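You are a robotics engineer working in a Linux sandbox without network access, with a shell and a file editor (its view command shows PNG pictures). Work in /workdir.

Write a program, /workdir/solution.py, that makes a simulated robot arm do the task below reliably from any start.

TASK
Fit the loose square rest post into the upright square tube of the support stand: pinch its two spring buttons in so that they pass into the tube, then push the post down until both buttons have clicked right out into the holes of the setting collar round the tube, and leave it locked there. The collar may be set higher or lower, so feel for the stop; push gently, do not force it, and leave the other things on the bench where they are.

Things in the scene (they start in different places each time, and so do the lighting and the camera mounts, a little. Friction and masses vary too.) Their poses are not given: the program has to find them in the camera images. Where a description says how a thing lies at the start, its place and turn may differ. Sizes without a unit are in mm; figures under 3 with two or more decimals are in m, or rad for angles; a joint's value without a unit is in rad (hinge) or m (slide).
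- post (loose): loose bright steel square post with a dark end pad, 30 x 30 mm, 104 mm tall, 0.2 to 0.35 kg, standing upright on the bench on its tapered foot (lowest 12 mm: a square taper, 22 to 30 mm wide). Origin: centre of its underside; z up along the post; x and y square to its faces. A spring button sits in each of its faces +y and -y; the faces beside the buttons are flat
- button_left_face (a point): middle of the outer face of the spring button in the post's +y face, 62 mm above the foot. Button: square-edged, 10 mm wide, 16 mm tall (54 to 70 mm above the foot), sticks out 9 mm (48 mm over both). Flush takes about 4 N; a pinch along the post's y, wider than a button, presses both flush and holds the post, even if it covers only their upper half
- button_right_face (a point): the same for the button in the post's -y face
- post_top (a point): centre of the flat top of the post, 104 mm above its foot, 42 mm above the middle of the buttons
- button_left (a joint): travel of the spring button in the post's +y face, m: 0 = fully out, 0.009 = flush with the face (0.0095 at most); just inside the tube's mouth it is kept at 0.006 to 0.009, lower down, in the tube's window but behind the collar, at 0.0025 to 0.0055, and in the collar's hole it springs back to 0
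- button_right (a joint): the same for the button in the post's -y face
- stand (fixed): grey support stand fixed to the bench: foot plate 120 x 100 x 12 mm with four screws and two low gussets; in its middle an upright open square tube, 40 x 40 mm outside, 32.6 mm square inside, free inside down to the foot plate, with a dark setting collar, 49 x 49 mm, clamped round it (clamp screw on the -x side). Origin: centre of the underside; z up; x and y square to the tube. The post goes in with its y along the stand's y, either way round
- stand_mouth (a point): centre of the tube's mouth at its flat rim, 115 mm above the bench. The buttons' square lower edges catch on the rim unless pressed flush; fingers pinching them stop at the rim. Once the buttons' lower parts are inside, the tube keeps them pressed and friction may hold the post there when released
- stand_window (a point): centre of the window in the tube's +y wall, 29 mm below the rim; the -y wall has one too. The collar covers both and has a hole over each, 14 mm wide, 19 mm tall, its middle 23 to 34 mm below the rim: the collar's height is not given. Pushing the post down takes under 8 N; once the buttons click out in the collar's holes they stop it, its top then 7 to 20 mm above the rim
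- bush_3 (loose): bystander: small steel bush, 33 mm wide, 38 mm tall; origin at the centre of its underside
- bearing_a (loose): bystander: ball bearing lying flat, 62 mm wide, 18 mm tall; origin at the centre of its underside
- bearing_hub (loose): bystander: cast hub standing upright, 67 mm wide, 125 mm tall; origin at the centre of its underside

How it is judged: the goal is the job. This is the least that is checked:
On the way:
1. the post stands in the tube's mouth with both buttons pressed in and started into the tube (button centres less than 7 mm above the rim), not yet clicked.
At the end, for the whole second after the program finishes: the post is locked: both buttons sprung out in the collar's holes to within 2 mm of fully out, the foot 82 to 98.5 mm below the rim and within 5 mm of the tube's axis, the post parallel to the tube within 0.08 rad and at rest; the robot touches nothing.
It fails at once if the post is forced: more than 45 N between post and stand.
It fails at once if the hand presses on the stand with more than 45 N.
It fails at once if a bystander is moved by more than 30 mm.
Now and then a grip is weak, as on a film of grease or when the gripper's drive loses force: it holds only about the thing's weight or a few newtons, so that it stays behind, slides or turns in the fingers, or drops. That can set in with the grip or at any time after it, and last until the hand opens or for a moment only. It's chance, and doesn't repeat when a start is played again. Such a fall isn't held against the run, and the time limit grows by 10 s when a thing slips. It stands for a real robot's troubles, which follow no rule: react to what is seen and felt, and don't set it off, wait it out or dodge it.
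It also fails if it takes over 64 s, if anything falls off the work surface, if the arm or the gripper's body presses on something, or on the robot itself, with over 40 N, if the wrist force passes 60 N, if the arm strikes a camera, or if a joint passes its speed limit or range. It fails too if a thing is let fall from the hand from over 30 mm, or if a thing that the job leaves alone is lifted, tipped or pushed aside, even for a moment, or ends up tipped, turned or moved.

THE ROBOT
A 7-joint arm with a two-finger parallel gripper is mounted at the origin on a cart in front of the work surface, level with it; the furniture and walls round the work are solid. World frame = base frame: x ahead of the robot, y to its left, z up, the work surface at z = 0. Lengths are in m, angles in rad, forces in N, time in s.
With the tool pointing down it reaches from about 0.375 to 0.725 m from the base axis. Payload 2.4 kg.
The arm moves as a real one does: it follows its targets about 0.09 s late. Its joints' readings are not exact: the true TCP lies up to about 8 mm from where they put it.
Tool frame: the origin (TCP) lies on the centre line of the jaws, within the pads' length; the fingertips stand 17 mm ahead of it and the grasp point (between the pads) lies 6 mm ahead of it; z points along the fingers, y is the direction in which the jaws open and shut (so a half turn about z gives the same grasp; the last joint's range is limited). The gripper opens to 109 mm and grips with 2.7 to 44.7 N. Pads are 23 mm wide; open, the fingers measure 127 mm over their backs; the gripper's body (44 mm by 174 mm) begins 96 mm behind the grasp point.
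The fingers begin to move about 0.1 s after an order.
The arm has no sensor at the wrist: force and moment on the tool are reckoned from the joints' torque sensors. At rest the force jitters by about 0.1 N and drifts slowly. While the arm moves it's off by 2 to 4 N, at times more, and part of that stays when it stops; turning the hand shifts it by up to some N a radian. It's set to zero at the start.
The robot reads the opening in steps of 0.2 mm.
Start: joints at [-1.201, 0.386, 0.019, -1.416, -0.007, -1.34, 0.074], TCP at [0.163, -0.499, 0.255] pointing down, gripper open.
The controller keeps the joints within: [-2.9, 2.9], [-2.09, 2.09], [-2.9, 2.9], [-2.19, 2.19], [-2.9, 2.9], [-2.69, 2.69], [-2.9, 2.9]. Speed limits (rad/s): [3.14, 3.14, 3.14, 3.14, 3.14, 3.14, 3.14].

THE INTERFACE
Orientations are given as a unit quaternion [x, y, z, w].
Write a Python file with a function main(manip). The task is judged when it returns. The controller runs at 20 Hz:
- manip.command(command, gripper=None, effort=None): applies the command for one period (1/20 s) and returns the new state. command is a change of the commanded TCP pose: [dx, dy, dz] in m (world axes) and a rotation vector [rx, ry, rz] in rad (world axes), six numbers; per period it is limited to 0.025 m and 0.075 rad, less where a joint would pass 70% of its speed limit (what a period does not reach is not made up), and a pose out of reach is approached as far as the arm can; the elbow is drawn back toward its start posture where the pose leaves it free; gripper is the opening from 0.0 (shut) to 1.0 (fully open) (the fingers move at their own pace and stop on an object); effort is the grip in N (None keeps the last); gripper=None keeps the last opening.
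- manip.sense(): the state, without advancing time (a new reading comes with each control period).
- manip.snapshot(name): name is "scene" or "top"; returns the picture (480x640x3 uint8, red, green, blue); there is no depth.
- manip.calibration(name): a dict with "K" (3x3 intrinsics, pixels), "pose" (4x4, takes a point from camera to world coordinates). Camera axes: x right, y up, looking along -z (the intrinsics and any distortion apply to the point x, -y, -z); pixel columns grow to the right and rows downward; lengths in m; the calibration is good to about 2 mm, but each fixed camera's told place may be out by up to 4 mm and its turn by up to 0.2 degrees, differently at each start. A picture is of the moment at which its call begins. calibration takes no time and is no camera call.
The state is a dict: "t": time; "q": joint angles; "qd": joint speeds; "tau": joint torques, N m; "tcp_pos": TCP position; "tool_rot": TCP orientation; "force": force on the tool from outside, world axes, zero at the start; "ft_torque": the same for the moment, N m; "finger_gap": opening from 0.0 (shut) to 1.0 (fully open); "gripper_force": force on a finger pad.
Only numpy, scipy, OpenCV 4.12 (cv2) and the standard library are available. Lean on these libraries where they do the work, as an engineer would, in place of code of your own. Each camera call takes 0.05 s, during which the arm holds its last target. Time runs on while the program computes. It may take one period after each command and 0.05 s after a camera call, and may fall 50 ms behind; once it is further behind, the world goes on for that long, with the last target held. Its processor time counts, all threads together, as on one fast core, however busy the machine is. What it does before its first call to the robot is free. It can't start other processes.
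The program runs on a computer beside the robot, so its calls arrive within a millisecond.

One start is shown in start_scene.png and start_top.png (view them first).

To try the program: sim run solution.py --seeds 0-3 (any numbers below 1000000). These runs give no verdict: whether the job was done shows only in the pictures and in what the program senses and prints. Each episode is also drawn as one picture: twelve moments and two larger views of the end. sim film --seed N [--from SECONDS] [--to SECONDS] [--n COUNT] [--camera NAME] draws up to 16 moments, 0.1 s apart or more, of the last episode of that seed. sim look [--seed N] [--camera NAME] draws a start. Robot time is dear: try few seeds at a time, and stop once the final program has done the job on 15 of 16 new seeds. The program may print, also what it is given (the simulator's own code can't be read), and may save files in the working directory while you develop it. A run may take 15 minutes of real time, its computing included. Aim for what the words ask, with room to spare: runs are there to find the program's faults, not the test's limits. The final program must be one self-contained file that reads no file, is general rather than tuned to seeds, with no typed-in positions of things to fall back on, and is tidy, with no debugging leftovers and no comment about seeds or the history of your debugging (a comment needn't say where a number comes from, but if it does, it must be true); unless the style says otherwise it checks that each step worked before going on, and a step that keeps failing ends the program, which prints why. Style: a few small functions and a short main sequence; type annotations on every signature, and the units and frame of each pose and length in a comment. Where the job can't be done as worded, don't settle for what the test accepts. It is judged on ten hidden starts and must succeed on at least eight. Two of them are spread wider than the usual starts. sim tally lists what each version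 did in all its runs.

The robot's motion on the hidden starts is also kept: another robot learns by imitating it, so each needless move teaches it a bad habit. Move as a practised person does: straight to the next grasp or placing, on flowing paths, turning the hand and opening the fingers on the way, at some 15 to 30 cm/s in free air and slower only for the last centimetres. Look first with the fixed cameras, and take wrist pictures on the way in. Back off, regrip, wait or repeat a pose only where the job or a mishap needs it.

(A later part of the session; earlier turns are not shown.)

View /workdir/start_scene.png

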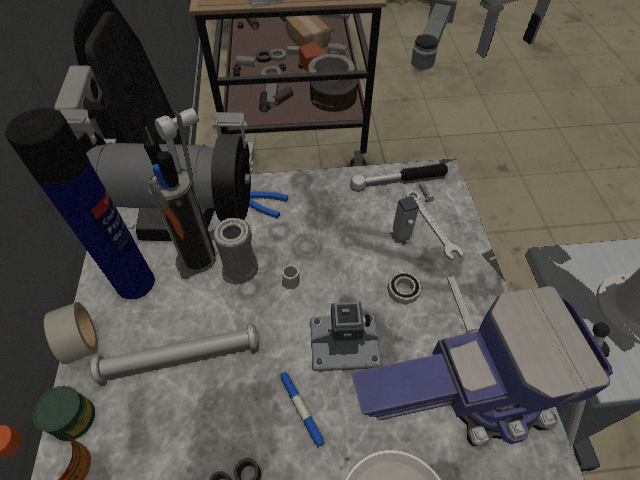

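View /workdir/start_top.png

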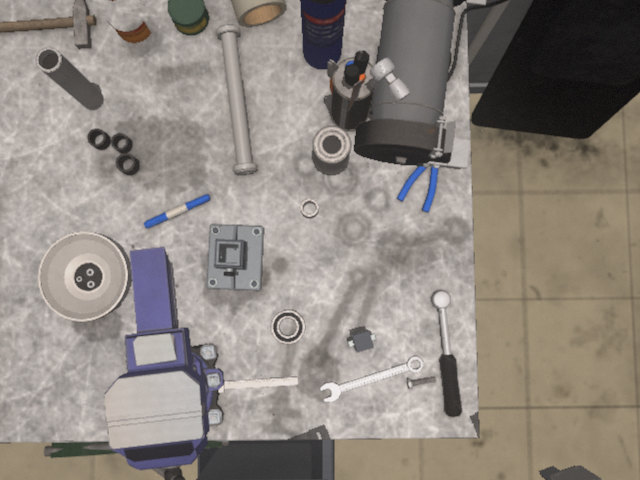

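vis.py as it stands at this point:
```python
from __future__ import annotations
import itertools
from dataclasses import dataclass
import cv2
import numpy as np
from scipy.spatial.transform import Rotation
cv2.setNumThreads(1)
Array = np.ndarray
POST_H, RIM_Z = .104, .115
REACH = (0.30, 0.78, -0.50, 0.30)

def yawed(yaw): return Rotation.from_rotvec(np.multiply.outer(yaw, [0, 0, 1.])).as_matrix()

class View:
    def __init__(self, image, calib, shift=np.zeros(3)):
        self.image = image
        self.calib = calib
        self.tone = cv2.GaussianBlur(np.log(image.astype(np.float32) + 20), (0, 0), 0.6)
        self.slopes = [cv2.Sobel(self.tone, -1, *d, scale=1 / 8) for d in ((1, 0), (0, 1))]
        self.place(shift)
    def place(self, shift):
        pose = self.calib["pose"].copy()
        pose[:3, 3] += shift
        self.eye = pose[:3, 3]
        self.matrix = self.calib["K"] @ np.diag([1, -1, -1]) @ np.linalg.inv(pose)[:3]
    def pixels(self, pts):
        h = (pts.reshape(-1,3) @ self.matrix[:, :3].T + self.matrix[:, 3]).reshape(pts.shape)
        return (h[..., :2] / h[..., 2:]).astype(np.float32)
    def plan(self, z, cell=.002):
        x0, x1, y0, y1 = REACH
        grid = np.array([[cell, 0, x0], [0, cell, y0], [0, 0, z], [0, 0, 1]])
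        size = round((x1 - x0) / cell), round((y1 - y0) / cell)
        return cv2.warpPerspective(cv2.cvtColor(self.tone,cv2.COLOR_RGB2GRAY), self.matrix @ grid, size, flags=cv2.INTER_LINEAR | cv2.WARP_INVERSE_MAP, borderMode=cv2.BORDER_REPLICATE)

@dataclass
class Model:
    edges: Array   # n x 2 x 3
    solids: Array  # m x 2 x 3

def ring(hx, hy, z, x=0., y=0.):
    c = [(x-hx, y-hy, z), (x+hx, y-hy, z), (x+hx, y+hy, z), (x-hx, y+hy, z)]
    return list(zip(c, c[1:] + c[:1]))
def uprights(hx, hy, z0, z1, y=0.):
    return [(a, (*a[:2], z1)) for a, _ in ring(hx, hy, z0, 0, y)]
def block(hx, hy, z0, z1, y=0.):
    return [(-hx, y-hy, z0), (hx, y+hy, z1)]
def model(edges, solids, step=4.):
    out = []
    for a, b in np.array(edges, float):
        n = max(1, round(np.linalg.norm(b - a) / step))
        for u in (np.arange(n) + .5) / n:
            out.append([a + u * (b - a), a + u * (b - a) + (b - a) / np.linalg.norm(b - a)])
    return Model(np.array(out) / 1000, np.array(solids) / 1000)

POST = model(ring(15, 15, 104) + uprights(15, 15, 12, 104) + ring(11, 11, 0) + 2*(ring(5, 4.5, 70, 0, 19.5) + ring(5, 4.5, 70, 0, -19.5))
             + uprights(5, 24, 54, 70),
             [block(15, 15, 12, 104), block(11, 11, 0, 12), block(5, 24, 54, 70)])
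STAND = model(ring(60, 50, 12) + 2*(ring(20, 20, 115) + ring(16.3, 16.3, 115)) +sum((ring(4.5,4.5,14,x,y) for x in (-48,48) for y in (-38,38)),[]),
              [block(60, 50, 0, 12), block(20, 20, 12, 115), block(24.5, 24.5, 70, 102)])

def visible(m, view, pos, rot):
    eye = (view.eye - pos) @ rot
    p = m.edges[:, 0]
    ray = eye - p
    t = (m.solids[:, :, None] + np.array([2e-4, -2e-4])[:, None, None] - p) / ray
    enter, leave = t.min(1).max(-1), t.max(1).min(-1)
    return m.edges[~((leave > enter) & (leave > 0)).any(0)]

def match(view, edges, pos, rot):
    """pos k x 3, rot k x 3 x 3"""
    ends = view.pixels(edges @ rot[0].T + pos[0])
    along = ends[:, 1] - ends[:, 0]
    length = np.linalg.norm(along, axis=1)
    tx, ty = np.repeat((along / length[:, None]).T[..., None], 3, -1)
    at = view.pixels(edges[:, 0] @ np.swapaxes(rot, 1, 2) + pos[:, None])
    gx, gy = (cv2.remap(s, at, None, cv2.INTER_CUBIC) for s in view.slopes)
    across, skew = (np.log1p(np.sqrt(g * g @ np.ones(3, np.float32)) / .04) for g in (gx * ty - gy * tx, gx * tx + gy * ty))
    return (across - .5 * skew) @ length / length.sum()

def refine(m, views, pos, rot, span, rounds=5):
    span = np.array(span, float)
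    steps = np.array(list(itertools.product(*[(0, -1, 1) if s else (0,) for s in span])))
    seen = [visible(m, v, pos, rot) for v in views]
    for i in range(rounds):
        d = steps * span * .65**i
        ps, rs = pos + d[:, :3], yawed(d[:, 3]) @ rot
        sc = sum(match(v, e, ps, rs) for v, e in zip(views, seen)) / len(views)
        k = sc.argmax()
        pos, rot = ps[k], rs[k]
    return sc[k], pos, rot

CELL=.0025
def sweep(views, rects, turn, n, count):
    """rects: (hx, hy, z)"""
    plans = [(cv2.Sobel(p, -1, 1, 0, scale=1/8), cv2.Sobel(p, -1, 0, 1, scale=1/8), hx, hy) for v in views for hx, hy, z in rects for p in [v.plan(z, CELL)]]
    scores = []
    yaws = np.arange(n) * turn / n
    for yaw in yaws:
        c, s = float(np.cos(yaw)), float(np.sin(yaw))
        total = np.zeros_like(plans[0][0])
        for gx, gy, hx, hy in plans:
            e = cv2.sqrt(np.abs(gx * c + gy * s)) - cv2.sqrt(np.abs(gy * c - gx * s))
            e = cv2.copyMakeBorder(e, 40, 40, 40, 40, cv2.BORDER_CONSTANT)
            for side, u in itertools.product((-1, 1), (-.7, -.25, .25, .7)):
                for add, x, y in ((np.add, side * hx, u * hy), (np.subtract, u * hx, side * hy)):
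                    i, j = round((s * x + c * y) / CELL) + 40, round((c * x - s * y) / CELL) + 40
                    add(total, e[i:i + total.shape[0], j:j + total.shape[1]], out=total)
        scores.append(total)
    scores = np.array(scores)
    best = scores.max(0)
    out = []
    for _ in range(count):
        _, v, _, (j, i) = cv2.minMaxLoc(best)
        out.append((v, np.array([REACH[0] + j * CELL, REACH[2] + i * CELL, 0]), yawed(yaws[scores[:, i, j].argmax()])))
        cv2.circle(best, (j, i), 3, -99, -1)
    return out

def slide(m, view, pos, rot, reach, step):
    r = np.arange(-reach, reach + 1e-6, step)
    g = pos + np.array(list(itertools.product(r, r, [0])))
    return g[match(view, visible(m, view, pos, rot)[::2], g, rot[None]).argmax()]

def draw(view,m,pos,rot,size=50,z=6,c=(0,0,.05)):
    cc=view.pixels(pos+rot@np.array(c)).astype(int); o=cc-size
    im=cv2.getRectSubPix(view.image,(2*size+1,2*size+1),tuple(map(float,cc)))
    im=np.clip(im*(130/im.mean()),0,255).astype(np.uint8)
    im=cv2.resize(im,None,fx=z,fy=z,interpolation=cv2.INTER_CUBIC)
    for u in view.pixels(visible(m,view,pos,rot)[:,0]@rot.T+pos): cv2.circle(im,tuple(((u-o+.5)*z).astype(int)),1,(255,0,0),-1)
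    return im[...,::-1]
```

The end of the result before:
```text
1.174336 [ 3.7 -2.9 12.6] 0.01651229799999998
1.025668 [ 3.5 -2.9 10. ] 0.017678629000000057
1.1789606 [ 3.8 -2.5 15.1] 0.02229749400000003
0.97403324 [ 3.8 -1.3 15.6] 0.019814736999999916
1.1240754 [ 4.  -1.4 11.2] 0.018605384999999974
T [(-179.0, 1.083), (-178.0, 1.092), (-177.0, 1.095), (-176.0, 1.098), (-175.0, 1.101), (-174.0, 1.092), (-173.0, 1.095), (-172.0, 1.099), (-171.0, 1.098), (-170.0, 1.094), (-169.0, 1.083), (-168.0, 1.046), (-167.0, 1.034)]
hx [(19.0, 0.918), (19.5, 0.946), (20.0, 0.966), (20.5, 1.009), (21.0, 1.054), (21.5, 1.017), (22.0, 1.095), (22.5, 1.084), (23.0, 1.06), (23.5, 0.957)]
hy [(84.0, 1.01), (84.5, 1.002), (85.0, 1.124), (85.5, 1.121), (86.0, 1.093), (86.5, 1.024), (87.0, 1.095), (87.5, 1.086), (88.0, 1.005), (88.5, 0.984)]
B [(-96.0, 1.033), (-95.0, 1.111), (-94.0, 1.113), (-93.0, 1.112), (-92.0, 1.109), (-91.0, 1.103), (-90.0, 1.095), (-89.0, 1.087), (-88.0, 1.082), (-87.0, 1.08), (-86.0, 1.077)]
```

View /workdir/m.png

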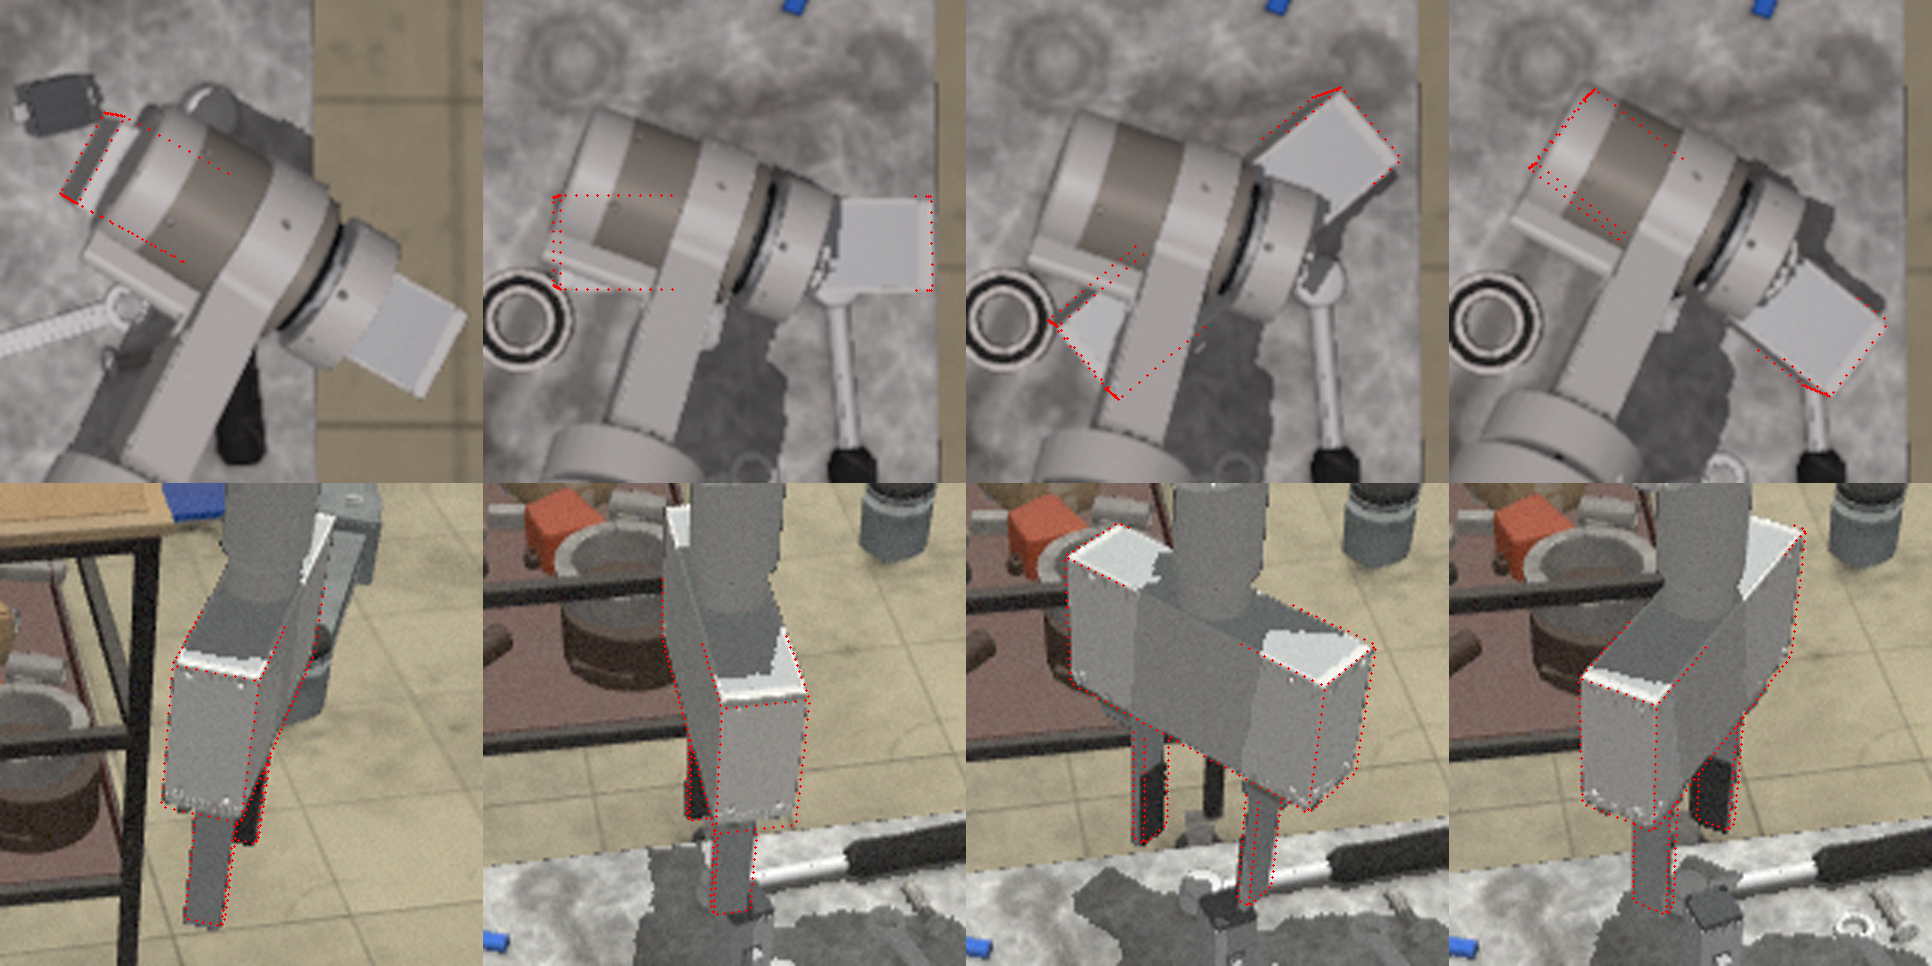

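```bash
cd /workdir; python3 - <<'E'
s=open('vis.py').read()
s=s.replace("def sweep(views, rects, turn, n, count):","def sweep(views, rects, turn, n, count, allowed=True):").replace("best = scores.max(0)","best = np.where(allowed, scores.max(0), np.float32(-99))").replace("        out.append((v, np","        if v < -90: break\n        out.append((v, np")
s+='''
def flat_dark(v,z):
    pl=v.plan(z,CELL); m=cv2.blur(pl,(5,5)); var=cv2.blur(pl*pl,(5,5))-m*m
    return (m<np.median(pl)-.2)&(var<.035**2)
def both(top,sc):
    v,p,R=sweep([top],[(.06,.05,.012),(.0163,.0163,.115)],np.pi,24,1)[0]
    s,p,R=refine(STAND,[top],p,R,[.0015,.0015,0,.04],7)
    q=slide(STAND,sc,p,R,.016,.002);s2,q,R2=refine(STAND,[sc],q,R,[.001,.001,0,0],5)
    sc.place(p-q); stand=(p,R,p-q)
    c=sweep([top,sc],[(.015,.015,.104)],np.pi/2,9,8,flat_dark(top,.104)&flat_dark(sc,.104))
    r=[refine(POST,[top,sc],p,R@yawed(k),[.0012,.0012,0,.08],3) for v,p,R in c for k in (0,np.pi/2)]
    s,p,R=max(r,key=lambda x:x[0])
    a=refine(POST,[top],p,R,[.001,.001,0,0],6);b=refine(POST,[sc],p,R,[.001,.001,0,0],6)
    print('post',np.round(sorted([x[0] for x in r])[::-1][:6],2),p.round(3))
    return stand,(a[1],R,stand[2]+a[1]-b[1])
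def hand(gap,T=-173,hx=22,hy=86,B=-93):
    y=gap*500+4.5
    e=ring(hx,hy,T)+ring(hx,hy,B)+uprights(hx,hy,T,B)
    so=[block(hx,hy,T,B),block(32,32,-400,T)]
    for s in(-y,y):
        e+=ring(11.5,4.5,17,0,s)*2+uprights(11.5,4.5,-70,17,s); so.append(block(11.5,4.5,B,17,s))
    return model(e,so,5)
def fit(s,**k):
    st,vs=s;Rm=Rotation.from_quat(st['tool_rot']).as_matrix();m=hand(st['finger_gap']*.109,**k)
    p=slide(m,vs[0],st['tcp_pos'],Rm,.016,.002)
    g=p+np.outer(np.arange(-.014,.017,.001),(vs[0].eye-p)/np.linalg.norm(vs[0].eye-p))
    p=g[match(vs[1],visible(m,vs[1],p,Rm),g,Rm[None]).argmax()]
    sc,p,R=refine(m,vs,p,Rm,[.0012,.0012,.0012,0],5)
    return sc,p,R,m
'''
open('vis.py','w').write(s)
E
cat > t4.py <<'E'
from vis import *
import glob,pickle
for f in sorted(glob.glob('data/g*')):
    d=pickle.load(open(f,'rb')); s,p=both(*[View(d[n][0],d[n+'_cal']) for n in('top','scene')]); print((s[2]*1e3).round(1),(p[2]*1e3).round(1))
E
python3 t4.py
cat > probe_body.py <<'E'

import pickle,time
def main(manip):
    R=Rotation
    s=manip.sense(); p=s['tcp_pos'].copy(); r=R.from_quat(s['tool_rot']); log=[]; shots=[];ref=[p.copy()]*3;trim=np.zeros(3);tag=''
    cal={n:manip.calibration(n) for n in('scene','top')}
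    def shot(sh=np.zeros(3)):
        d={'s':manip.sense(),'scene':manip.snapshot('scene'),'top':manip.snapshot('top'),'shift':sh};shots.append(d)
        return d['s'],[View(d['top'],cal['top']),View(d['scene'],cal['scene'],sh)]
    def step(dp,dv=np.zeros(3),g=None,e=None,k=0.):
        nonlocal p,s,trim
        c=k*((ref[-2]+ref[-3])/2-s['tcp_pos']); trim=trim+c
        s=manip.command(np.r_[dp+c,dv],g,e);p=p+dp;ref.append(p);log.append((tag,p,trim,s))
    def go(q,yaw,T,g=None):
        nonlocal r
        r1=R.from_euler('z',yaw)*R.from_euler('x',np.pi); dv=(r1*r.inv()).as_rotvec(); n=int(max(T*20,np.linalg.norm(dv)*28)); dp=np.array(q)-p; u0=0
        for i in range(1,n+6):
            t=min(1,i/n);u=t**3*(10-15*t+6*t*t)
            step(dp*(u-u0),dv*(u-u0),g,k=.2*(np.linalg.norm(dp*(u-u0))<.004));u0=u
        r=r1
    def press(v,F,D):
        for i in range(6): step(np.array([0,0,-v/20]))
        f0=s['force'][2]
        for i in range(int(D/v*20)):
            step(np.array([0,0,-v/20]))
            if s['force'][2]-f0>F or np.linalg.norm(s['force'])>30: break
        for i in range(5): step(np.zeros(3))
    _,vs=shot(); stand,post=both(*vs)
    y=lambda R:(np.arctan2(R[1,0],R[0,0])+np.pi/2)%np.pi-np.pi/2
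    yp,ys=y(post[1]),y(stand[1])
    try:
        go(post[0]+[0,0,.17],yp*-.5,2.5,.62); shot(post[2])
        go(post[0]+[0,0,.15],yp,.7)
        h=shot(post[2]); sc,q,_,_=fit(h); off=q-h[0]['tcp_pos'];print('off',sc,off*1e3);oz=off[2];off[2]=0
        go(post[0]+[0,0,.135]-off-[0,0,oz],yp,.7,0.1);shot(post[2]);tag='touch';f0=s['force'][2]
        press(.012,9,.03); off[2]=.121-s['tcp_pos'][2];print('touch z off',off[2]*1e3);shot(post[2]);tag='up'
        go(post[0]+[0,0,.135]-off,yp,.5);go(p,yp,.3,.62)
        go(post[0]+[0,0,.079]-off,yp,.8);tag='close'
        for i in range(16): step(np.zeros(3),g=0,e=30)
        tag='lift';go(p+[0,0,.14],yp,1.);go(stand[0]+[0,0,.079+.135]-off,ys,1.6)
        h=shot(stand[2]); sc,q,_,_=fit(h); o2=q-h[0]['tcp_pos'];print('off',sc,o2*1e3);off[:2]=o2[:2]
        go(stand[0]+[0,0,.079+.125]-off,ys,.4);tag='insert'
        press(.03,10,.08);print('rim z off',(.132-s['tcp_pos'][2])*1e3);shot(stand[2]);tag='open'
        go(p+[0,0,.002],ys,.1)
        for i in range(10): step(np.zeros(3),g=.45)
        shot(stand[2]);go(stand[0]+[0,0,.187]-off,ys,.6);go(p,ys,.2,.08);tag='push'
        press(.03,15,.055);print('top above rim',(s['tcp_pos'][2]+off[2]-.132)*1e3);tag='away'
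        go(p+[0,-.1,.1],ys,1.);shot(stand[2])
    finally:
        pickle.dump((cal,log,shots,stand,post),open(f'data/p_{time.time():.2f}.pkl','wb'))
E
cat vis.py probe_body.py > probe.py; sim run probe.py --seeds 1
```

```text
post [1.37 1.11 0.8  0.74 0.68 0.67] [ 0.516 -0.258  0.   ]
[-5.9  2.7  0. ] [-6.   0.8  0. ]
post [1.24 1.19 0.99 0.94 0.81 0.74] [ 0.485 -0.265  0.   ]
[7.9 1.2 0. ] [ 7.1 -1.8  0. ]
post [1.06 1.04 1.   0.94 0.71 0.65] [ 0.491 -0.273  0.   ]
[ 3.2 -6.3  0. ] [ 1.2 -6.4  0. ]
post [1.47 1.15 0.97 0.79 0.73 0.71] [ 0.433 -0.21   0.   ]
[-2. -4.  0.] [-1.2 -4.   0. ]
post [1.49 1.14 0.61 0.59 0.57 0.55] [ 0.493 -0.167  0.   ]
[-3.2  1.1  0. ] [-1.8  3.6  0. ]
post [1.66 1.38 1.13 0.89 0.78 0.71] [ 0.458 -0.281  0.   ]
[-3.7  1.9  0. ] [-5.3  2.3  0. ]
post [1.23 0.98 0.64 0.64 0.62 0.61] [ 0.508 -0.227  0.   ]
[-2.3 -1.5  0. ] [-2.1  0.4  0. ]
post [1.35 1.09 1.09 0.92 0.67 0.59] [ 0.518 -0.217  0.   ]
[ 3.7 -1.8  0. ] [ 3.  -3.3  0. ]
post [1.52 1.17 1.13 1.01 0.6  0.59] [ 0.499 -0.303  0.   ]
[-4.  -0.1  0. ] [-4.7 -1.8  0. ]
post [1.45 1.24 0.88 0.78 0.77 0.71] [ 0.564 -0.204  0.   ]
[ 7.6 -1.2  0. ] [ 7.3 -1.8  0. ]
post [1.15 1.05 0.92 0.9  0.8  0.74] [ 0.447 -0.295  0.   ]
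[ 1.4 -0.6  0. ] [2.  0.4 0. ]
post [1.33 1.01 0.7  0.65 0.63 0.63] [ 0.537 -0.286  0.   ]
[-2.6 -0.3  0. ] [-2.9 -0.9  0. ]
seed 1: ran (21.2 s, 0.05 s of it while the program computed)
  peaks (forces smoothed over 0.04 s; joint_speed as a share of its limit): {'wrist_N': 23.41, 'joint_speed': 0.23}
  printed:
    post [1.36 1.1  0.8  0.76 0.68 0.68] [ 0.516 -0.258  0.   ]
    off 0.49247676 [-10.18217551   9.51969818  13.92849409]
    touch z off 3.96979006545993
    off 1.1890731 [-1.37913523  2.22225499 10.22561067]
    rim z off -57.017200822345735
    top above rim -7.926350358366169
seed 1 drawn, picture: /workdir/pics/film_14_1.png
1 run
```

View /workdir/pics/film_14_1.png

```bash
cd /workdir; cat > t5.py <<'E'
from vis import *
import glob,pickle,sys
cal,log,shots,stand,post=pickle.load(open(sorted(glob.glob('data/p_*'))[-1],'rb'))
for i,(tag,p,trim,s) in enumerate(log):
    if tag in('close','insert') or (tag in('touch','push') and i%2): print(tag,round(s['t'],2),(s['tcp_pos']*1e3).round(1),((s['tcp_pos']-p)*1e3).round(1),(trim*1e3).round(1),s['force'].round(1),round(s['finger_gap']*109,1),round(s['gripper_force'],1))
ims=[]
for d in shots[1:7]:
    s=d['s'],[View(d['top'],cal['top']),View(d['scene'],cal['scene'],d['shift'])]
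    sc,p,R,m=fit(s);print(sc,((p-s[0]['tcp_pos'])*1e3).round(1))
    ims.append(np.vstack([draw(v,m,p,R,80,4,(0,0,-.07)) for v in s[1]]))
cv2.imwrite('m.png',np.vstack([np.hstack(ims[:3]),np.hstack(ims[3:])]))
E
python3 t5.py
```

View /workdir/m.png

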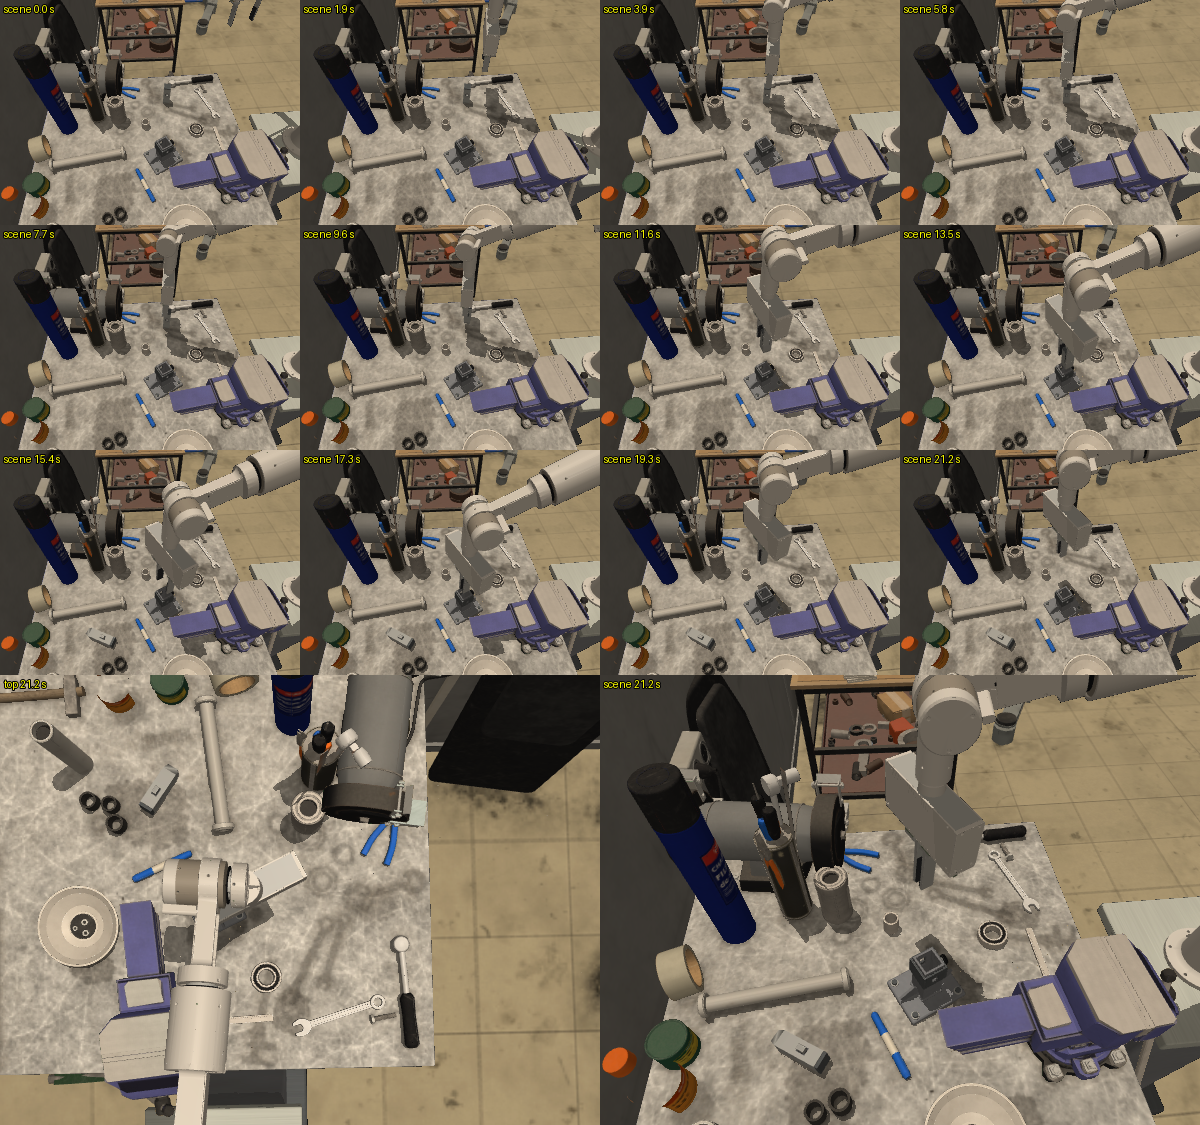

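```text
touch 5.15 [ 527.  -267.7  121.2] [0.6 0.6 0.7] [ 1.5  1.6 -1.6] [1.9 5.1 1.8] 11.0 0.0
touch 5.25 [ 528.3 -265.8  120.5] [1.9 2.5 1.2] [ 1.5  1.6 -1.6] [2.  6.4 1.5] 11.0 0.0
touch 5.35 [ 528.4 -266.6  119.5] [2.  1.7 1.5] [ 1.5  1.6 -1.6] [1.8 5.6 1.6] 11.0 0.0
touch 5.45 [ 528.5 -267.4  118.6] [2.1 0.9 1.7] [ 1.5  1.6 -1.6] [1.6 5.  2.1] 11.0 0.0
touch 5.55 [ 528.  -267.6  117.2] [1.6 0.7 1.5] [ 1.5  1.6 -1.6] [2.1 5.6 4.3] 11.0 1.8
touch 5.65 [ 528.4 -267.8  117.1] [2.  0.5 2.6] [ 1.5  1.6 -1.6] [1.  6.  9.5] 11.0 4.0
touch 5.75 [ 528.9 -268.   117. ] [2.5 0.2 3.2] [ 1.5  1.6 -1.6] [ 1.2  6.2 13.3] 11.0 5.6
touch 5.85 [ 529.  -268.1  117. ] [2.6 0.2 3.2] [ 1.5  1.6 -1.6] [ 1.   6.  13.7] 11.0 5.8
touch 5.95 [ 528.8 -268.   117. ] [2.5 0.3 3.2] [ 1.5  1.6 -1.6] [ 0.8  6.3 14. ] 11.0 6.0
close 8.45 [ 525.9 -268.1   74.5] [-0.5  0.2 -0.6] [ 1.2  0.7 -1.6] [2.9 4.7 1.5] 67.5 0.0
close 8.5 [ 525.8 -268.    74.5] [-0.6  0.3 -0.5] [ 1.2  0.7 -1.6] [3.  4.6 1.9] 67.5 0.0
close 8.55 [ 525.8 -268.    74.5] [-0.5  0.2 -0.5] [ 1.2  0.7 -1.6] [2.7 4.6 2. ] 64.4 0.0
close 8.6 [ 526.1 -267.5   74.6] [-0.3  0.8 -0.4] [ 1.2  0.7 -1.6] [2.5 6.2 2.9] 58.4 0.8
close 8.65 [ 526.7 -267.    74.8] [ 0.3  1.3 -0.2] [ 1.2  0.7 -1.6] [2.3 5.1 2.3] 51.6 0.4
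close 8.7 [ 527.1 -266.9   74.9] [ 0.7  1.4 -0.1] [ 1.2  0.7 -1.6] [1.8 3.8 1.3] 44.5 2.0
close 8.75 [ 526.8 -267.5   74.9] [ 0.4  0.8 -0.1] [ 1.2  0.7 -1.6] [2.3 4.9 1.8] 37.3 3.1
close 8.8 [ 526.8 -267.8   74.8] [ 0.4  0.5 -0.2] [ 1.2  0.7 -1.6] [2.8 7.2 2.2] 30.7 29.8
close 8.85 [ 526.8 -268.1   74.9] [ 0.4  0.2 -0.1] [ 1.2  0.7 -1.6] [2.1 5.3 1.8] 30.7 29.3
close 8.9 [ 526.8 -268.    74.9] [ 0.4  0.2 -0.2] [ 1.2  0.7 -1.6] [1.9 4.9 1.8] 30.7 29.3
close 8.95 [ 526.8 -268.    74.9] [ 0.5  0.3 -0.1] [ 1.2  0.7 -1.6] [1.9 5.  1.5] 30.7 29.3
close 9.0 [ 526.8 -268.1   74.9] [ 0.4  0.2 -0.1] [ 1.2  0.7 -1.6] [1.9 5.1 1.3] 30.7 29.3
close 9.05 [ 526.8 -268.1   74.9] [ 0.4  0.2 -0.1] [ 1.2  0.7 -1.6] [2.1 5.2 1.2] 30.7 29.3
close 9.1 [ 526.8 -268.1   74.9] [ 0.4  0.1 -0.1] [ 1.2  0.7 -1.6] [2.  5.1 1.1] 30.7 29.3
close 9.15 [ 526.7 -268.2   74.9] [ 0.4  0.  -0.1] [ 1.2  0.7 -1.6] [2.3 4.9 1.4] 30.7 29.3
close 9.2 [ 526.7 -268.3   74.9] [ 0.3  0.  -0.1] [ 1.2  0.7 -1.6] [2.2 5.1 1.2] 30.7 29.3
insert 13.1 [566.3  16.2 200. ] [-1.2 -1.9  1.5] [ 0.8 -1.  -0.7] [ 0.7  6.8 -2.7] 30.7 29.3
insert 13.15 [566.2  15.  200.1] [-1.3 -3.1  3. ] [ 0.8 -1.  -0.7] [-0.3  6.1 -2.6] 30.7 29.3
insert 13.2 [567.3  14.  200.1] [-0.1 -4.1  4.6] [ 0.8 -1.  -0.7] [-0.2  6.1 -2.3] 30.7 29.3
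insert 13.25 [568.3  13.7 199.7] [ 0.8 -4.4  5.7] [ 0.8 -1.  -0.7] [ 0.9  6.9 -1.5] 30.7 29.3
insert 13.3 [568.7  14.4 198.3] [ 1.2 -3.7  5.8] [ 0.8 -1.  -0.7] [ 0.7  7.3 -1.8] 30.7 29.3
insert 13.35 [568.7  15.  196.5] [ 1.2 -3.1  5.4] [ 0.8 -1.  -0.7] [ 1.4  6.9 -1.7] 30.7 29.3
insert 13.4 [568.3  15.5 194.5] [ 0.8 -2.6  5. ] [ 0.8 -1.  -0.7] [ 1.3  6.  -1.6] 30.7 29.3
insert 13.45 [567.7  15.8 192.6] [ 0.3 -2.3  4.6] [ 0.8 -1.  -0.7] [ 1.5  6.9 -1.2] 30.7 29.3
insert 13.5 [567.   16.1 190.8] [-0.4 -2.   4.2] [ 0.8 -1.  -0.7] [ 1.   7.5 -0.8] 30.7 29.3
insert 13.55 [567.3  16.4 189.6] [-0.1 -1.8  4.6] [ 0.8 -1.  -0.7] [1.9 8.4 5.4] 30.7 29.3
insert 13.6 [567.7  16.7 189.4] [ 0.3 -1.4  5.9] [ 0.8 -1.  -0.7] [ 0.3  7.4 11.5] 30.7 29.4
insert 13.65 [568.2  17.6 189.1] [ 0.8 -0.5  5.6] [ 0.8 -1.  -0.7] [ 0.4  7.2 13.4] 30.7 29.4
insert 13.7 [568.4  17.8 189. ] [ 1.  -0.3  5.5] [ 0.8 -1.  -0.7] [-0.   7.4 14.7] 30.5 29.4
insert 13.75 [568.4  17.8 189. ] [ 1.  -0.3  5.5] [ 0.8 -1.  -0.7] [-0.2  7.8 14.5] 30.5 29.4
insert 13.8 [568.4  17.8 189. ] [ 0.9 -0.3  5.5] [ 0.8 -1.  -0.7] [ 0.   7.9 14.7] 30.5 29.4
insert 13.85 [568.4  17.8 189. ] [ 0.9 -0.3  5.5] [ 0.8 -1.  -0.7] [ 0.1  8.  15. ] 30.5 29.4
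push 16.25 [566.7  15.8 182.6] [-0.7 -2.3  1. ] [ 0.7  0.3 -1.5] [-1.1  6.  -0.2] 9.1 0.0
push 16.35 [567.6  15.9 181.6] [ 0.2 -2.3  3. ] [ 0.7  0.3 -1.5] [-0.8  5.5 -0.1] 8.7 0.0
push 16.45 [567.5  16.3 178.5] [ 0.1 -1.8  3. ] [ 0.7  0.3 -1.5] [-0.3  5.7  0.1] 8.7 0.0
push 16.55 [567.4  16.8 175.3] [-0.1 -1.3  2.8] [ 0.7  0.3 -1.5] [-0.8  6.3  0.4] 8.7 0.0
push 16.65 [567.3  17.2 172.1] [-0.2 -1.   2.6] [ 0.7  0.3 -1.5] [-0.7  6.9  0.8] 8.7 0.0
push 16.75 [567.2  17.4 169. ] [-0.2 -0.7  2.5] [ 0.7  0.3 -1.5] [-1.2  6.5  1.3] 8.7 0.0
push 16.85 [567.2  17.5 166. ] [-0.2 -0.6  2.5] [ 0.7  0.3 -1.5] [-0.8  6.8  1. ] 8.7 0.0
push 16.95 [567.2  17.6 163. ] [-0.3 -0.6  2.4] [ 0.7  0.3 -1.5] [-1.1  6.4  0.5] 8.7 0.0
push 17.05 [567.2  17.6 160. ] [-0.3 -0.5  2.4] [ 0.7  0.3 -1.5] [-0.4  6.3  1.3] 8.7 0.0
push 17.15 [567.2  17.6 157. ] [-0.3 -0.5  2.4] [ 0.7  0.3 -1.5] [-0.5  7.2  1.1] 8.7 0.0
push 17.25 [567.2  17.6 154. ] [-0.3 -0.5  2.4] [ 0.7  0.3 -1.5] [-0.4  7.5  1. ] 8.7 0.0
push 17.35 [567.2  17.6 150.9] [-0.3 -0.5  2.4] [ 0.7  0.3 -1.5] [ 0.4  7.  -0.1] 8.7 0.0
push 17.45 [567.2  17.6 147.9] [-0.3 -0.6  2.4] [ 0.7  0.3 -1.5] [0.4 7.3 0.5] 8.7 0.0
push 17.55 [567.2  17.6 144.9] [-0.3 -0.6  2.4] [ 0.7  0.3 -1.5] [0.3 7.  0.3] 8.7 0.0
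push 17.65 [567.2  17.6 141.9] [-0.3 -0.6  2.4] [ 0.7  0.3 -1.5] [0.3 6.9 0.1] 8.7 0.0
push 17.75 [567.2  17.5 139. ] [-0.3 -0.6  2.4] [ 0.7  0.3 -1.5] [0.7 8.1 0.1] 8.7 0.0
push 17.85 [567.2  17.5 135.9] [-0.3 -0.6  2.4] [ 0.7  0.3 -1.5] [1.1 8.7 0.9] 8.7 0.0
push 17.95 [567.1  17.5 132.9] [-0.3 -0.6  2.4] [ 0.7  0.3 -1.5] [0.3 8.2 0.7] 8.7 0.0
push 18.05 [567.2  17.5 129.9] [-0.3 -0.6  2.4] [ 0.7  0.3 -1.5] [0.1 8.  0.4] 8.7 0.0
push 18.15 [567.1  17.5 126.9] [-0.3 -0.6  2.4] [ 0.7  0.3 -1.5] [0.7 6.9 0.9] 8.7 0.0
push 18.25 [567.2  17.5 123.9] [-0.3 -0.6  2.4] [ 0.7  0.3 -1.5] [1.1 6.1 1.2] 8.7 0.0
push 18.35 [567.1  17.6 121.1] [-0.3 -0.6  1. ] [ 0.7  0.3 -1.5] [0.7 6.  1.2] 8.7 0.0
push 18.45 [567.1  17.6 120.1] [-0.3 -0.6  0.1] [ 0.7  0.3 -1.5] [-0.1  6.1  1.4] 8.7 0.0
push 18.55 [567.1  17.5 120.1] [-0.3 -0.6  0.1] [ 0.7  0.3 -1.5] [0.1 6.1 1.3] 8.7 0.0
1.0332917 [-2.1  0.9  9.1]
0.49247676 [-10.2   9.5  13.9]
1.1322845 [-0.4  9.3 15.4]
1.1022432 [ 0.4 11.9 18.1]
1.1890731 [-1.4  2.2 10.2]
1.1139245 [-0.7  1.  10.2]
```

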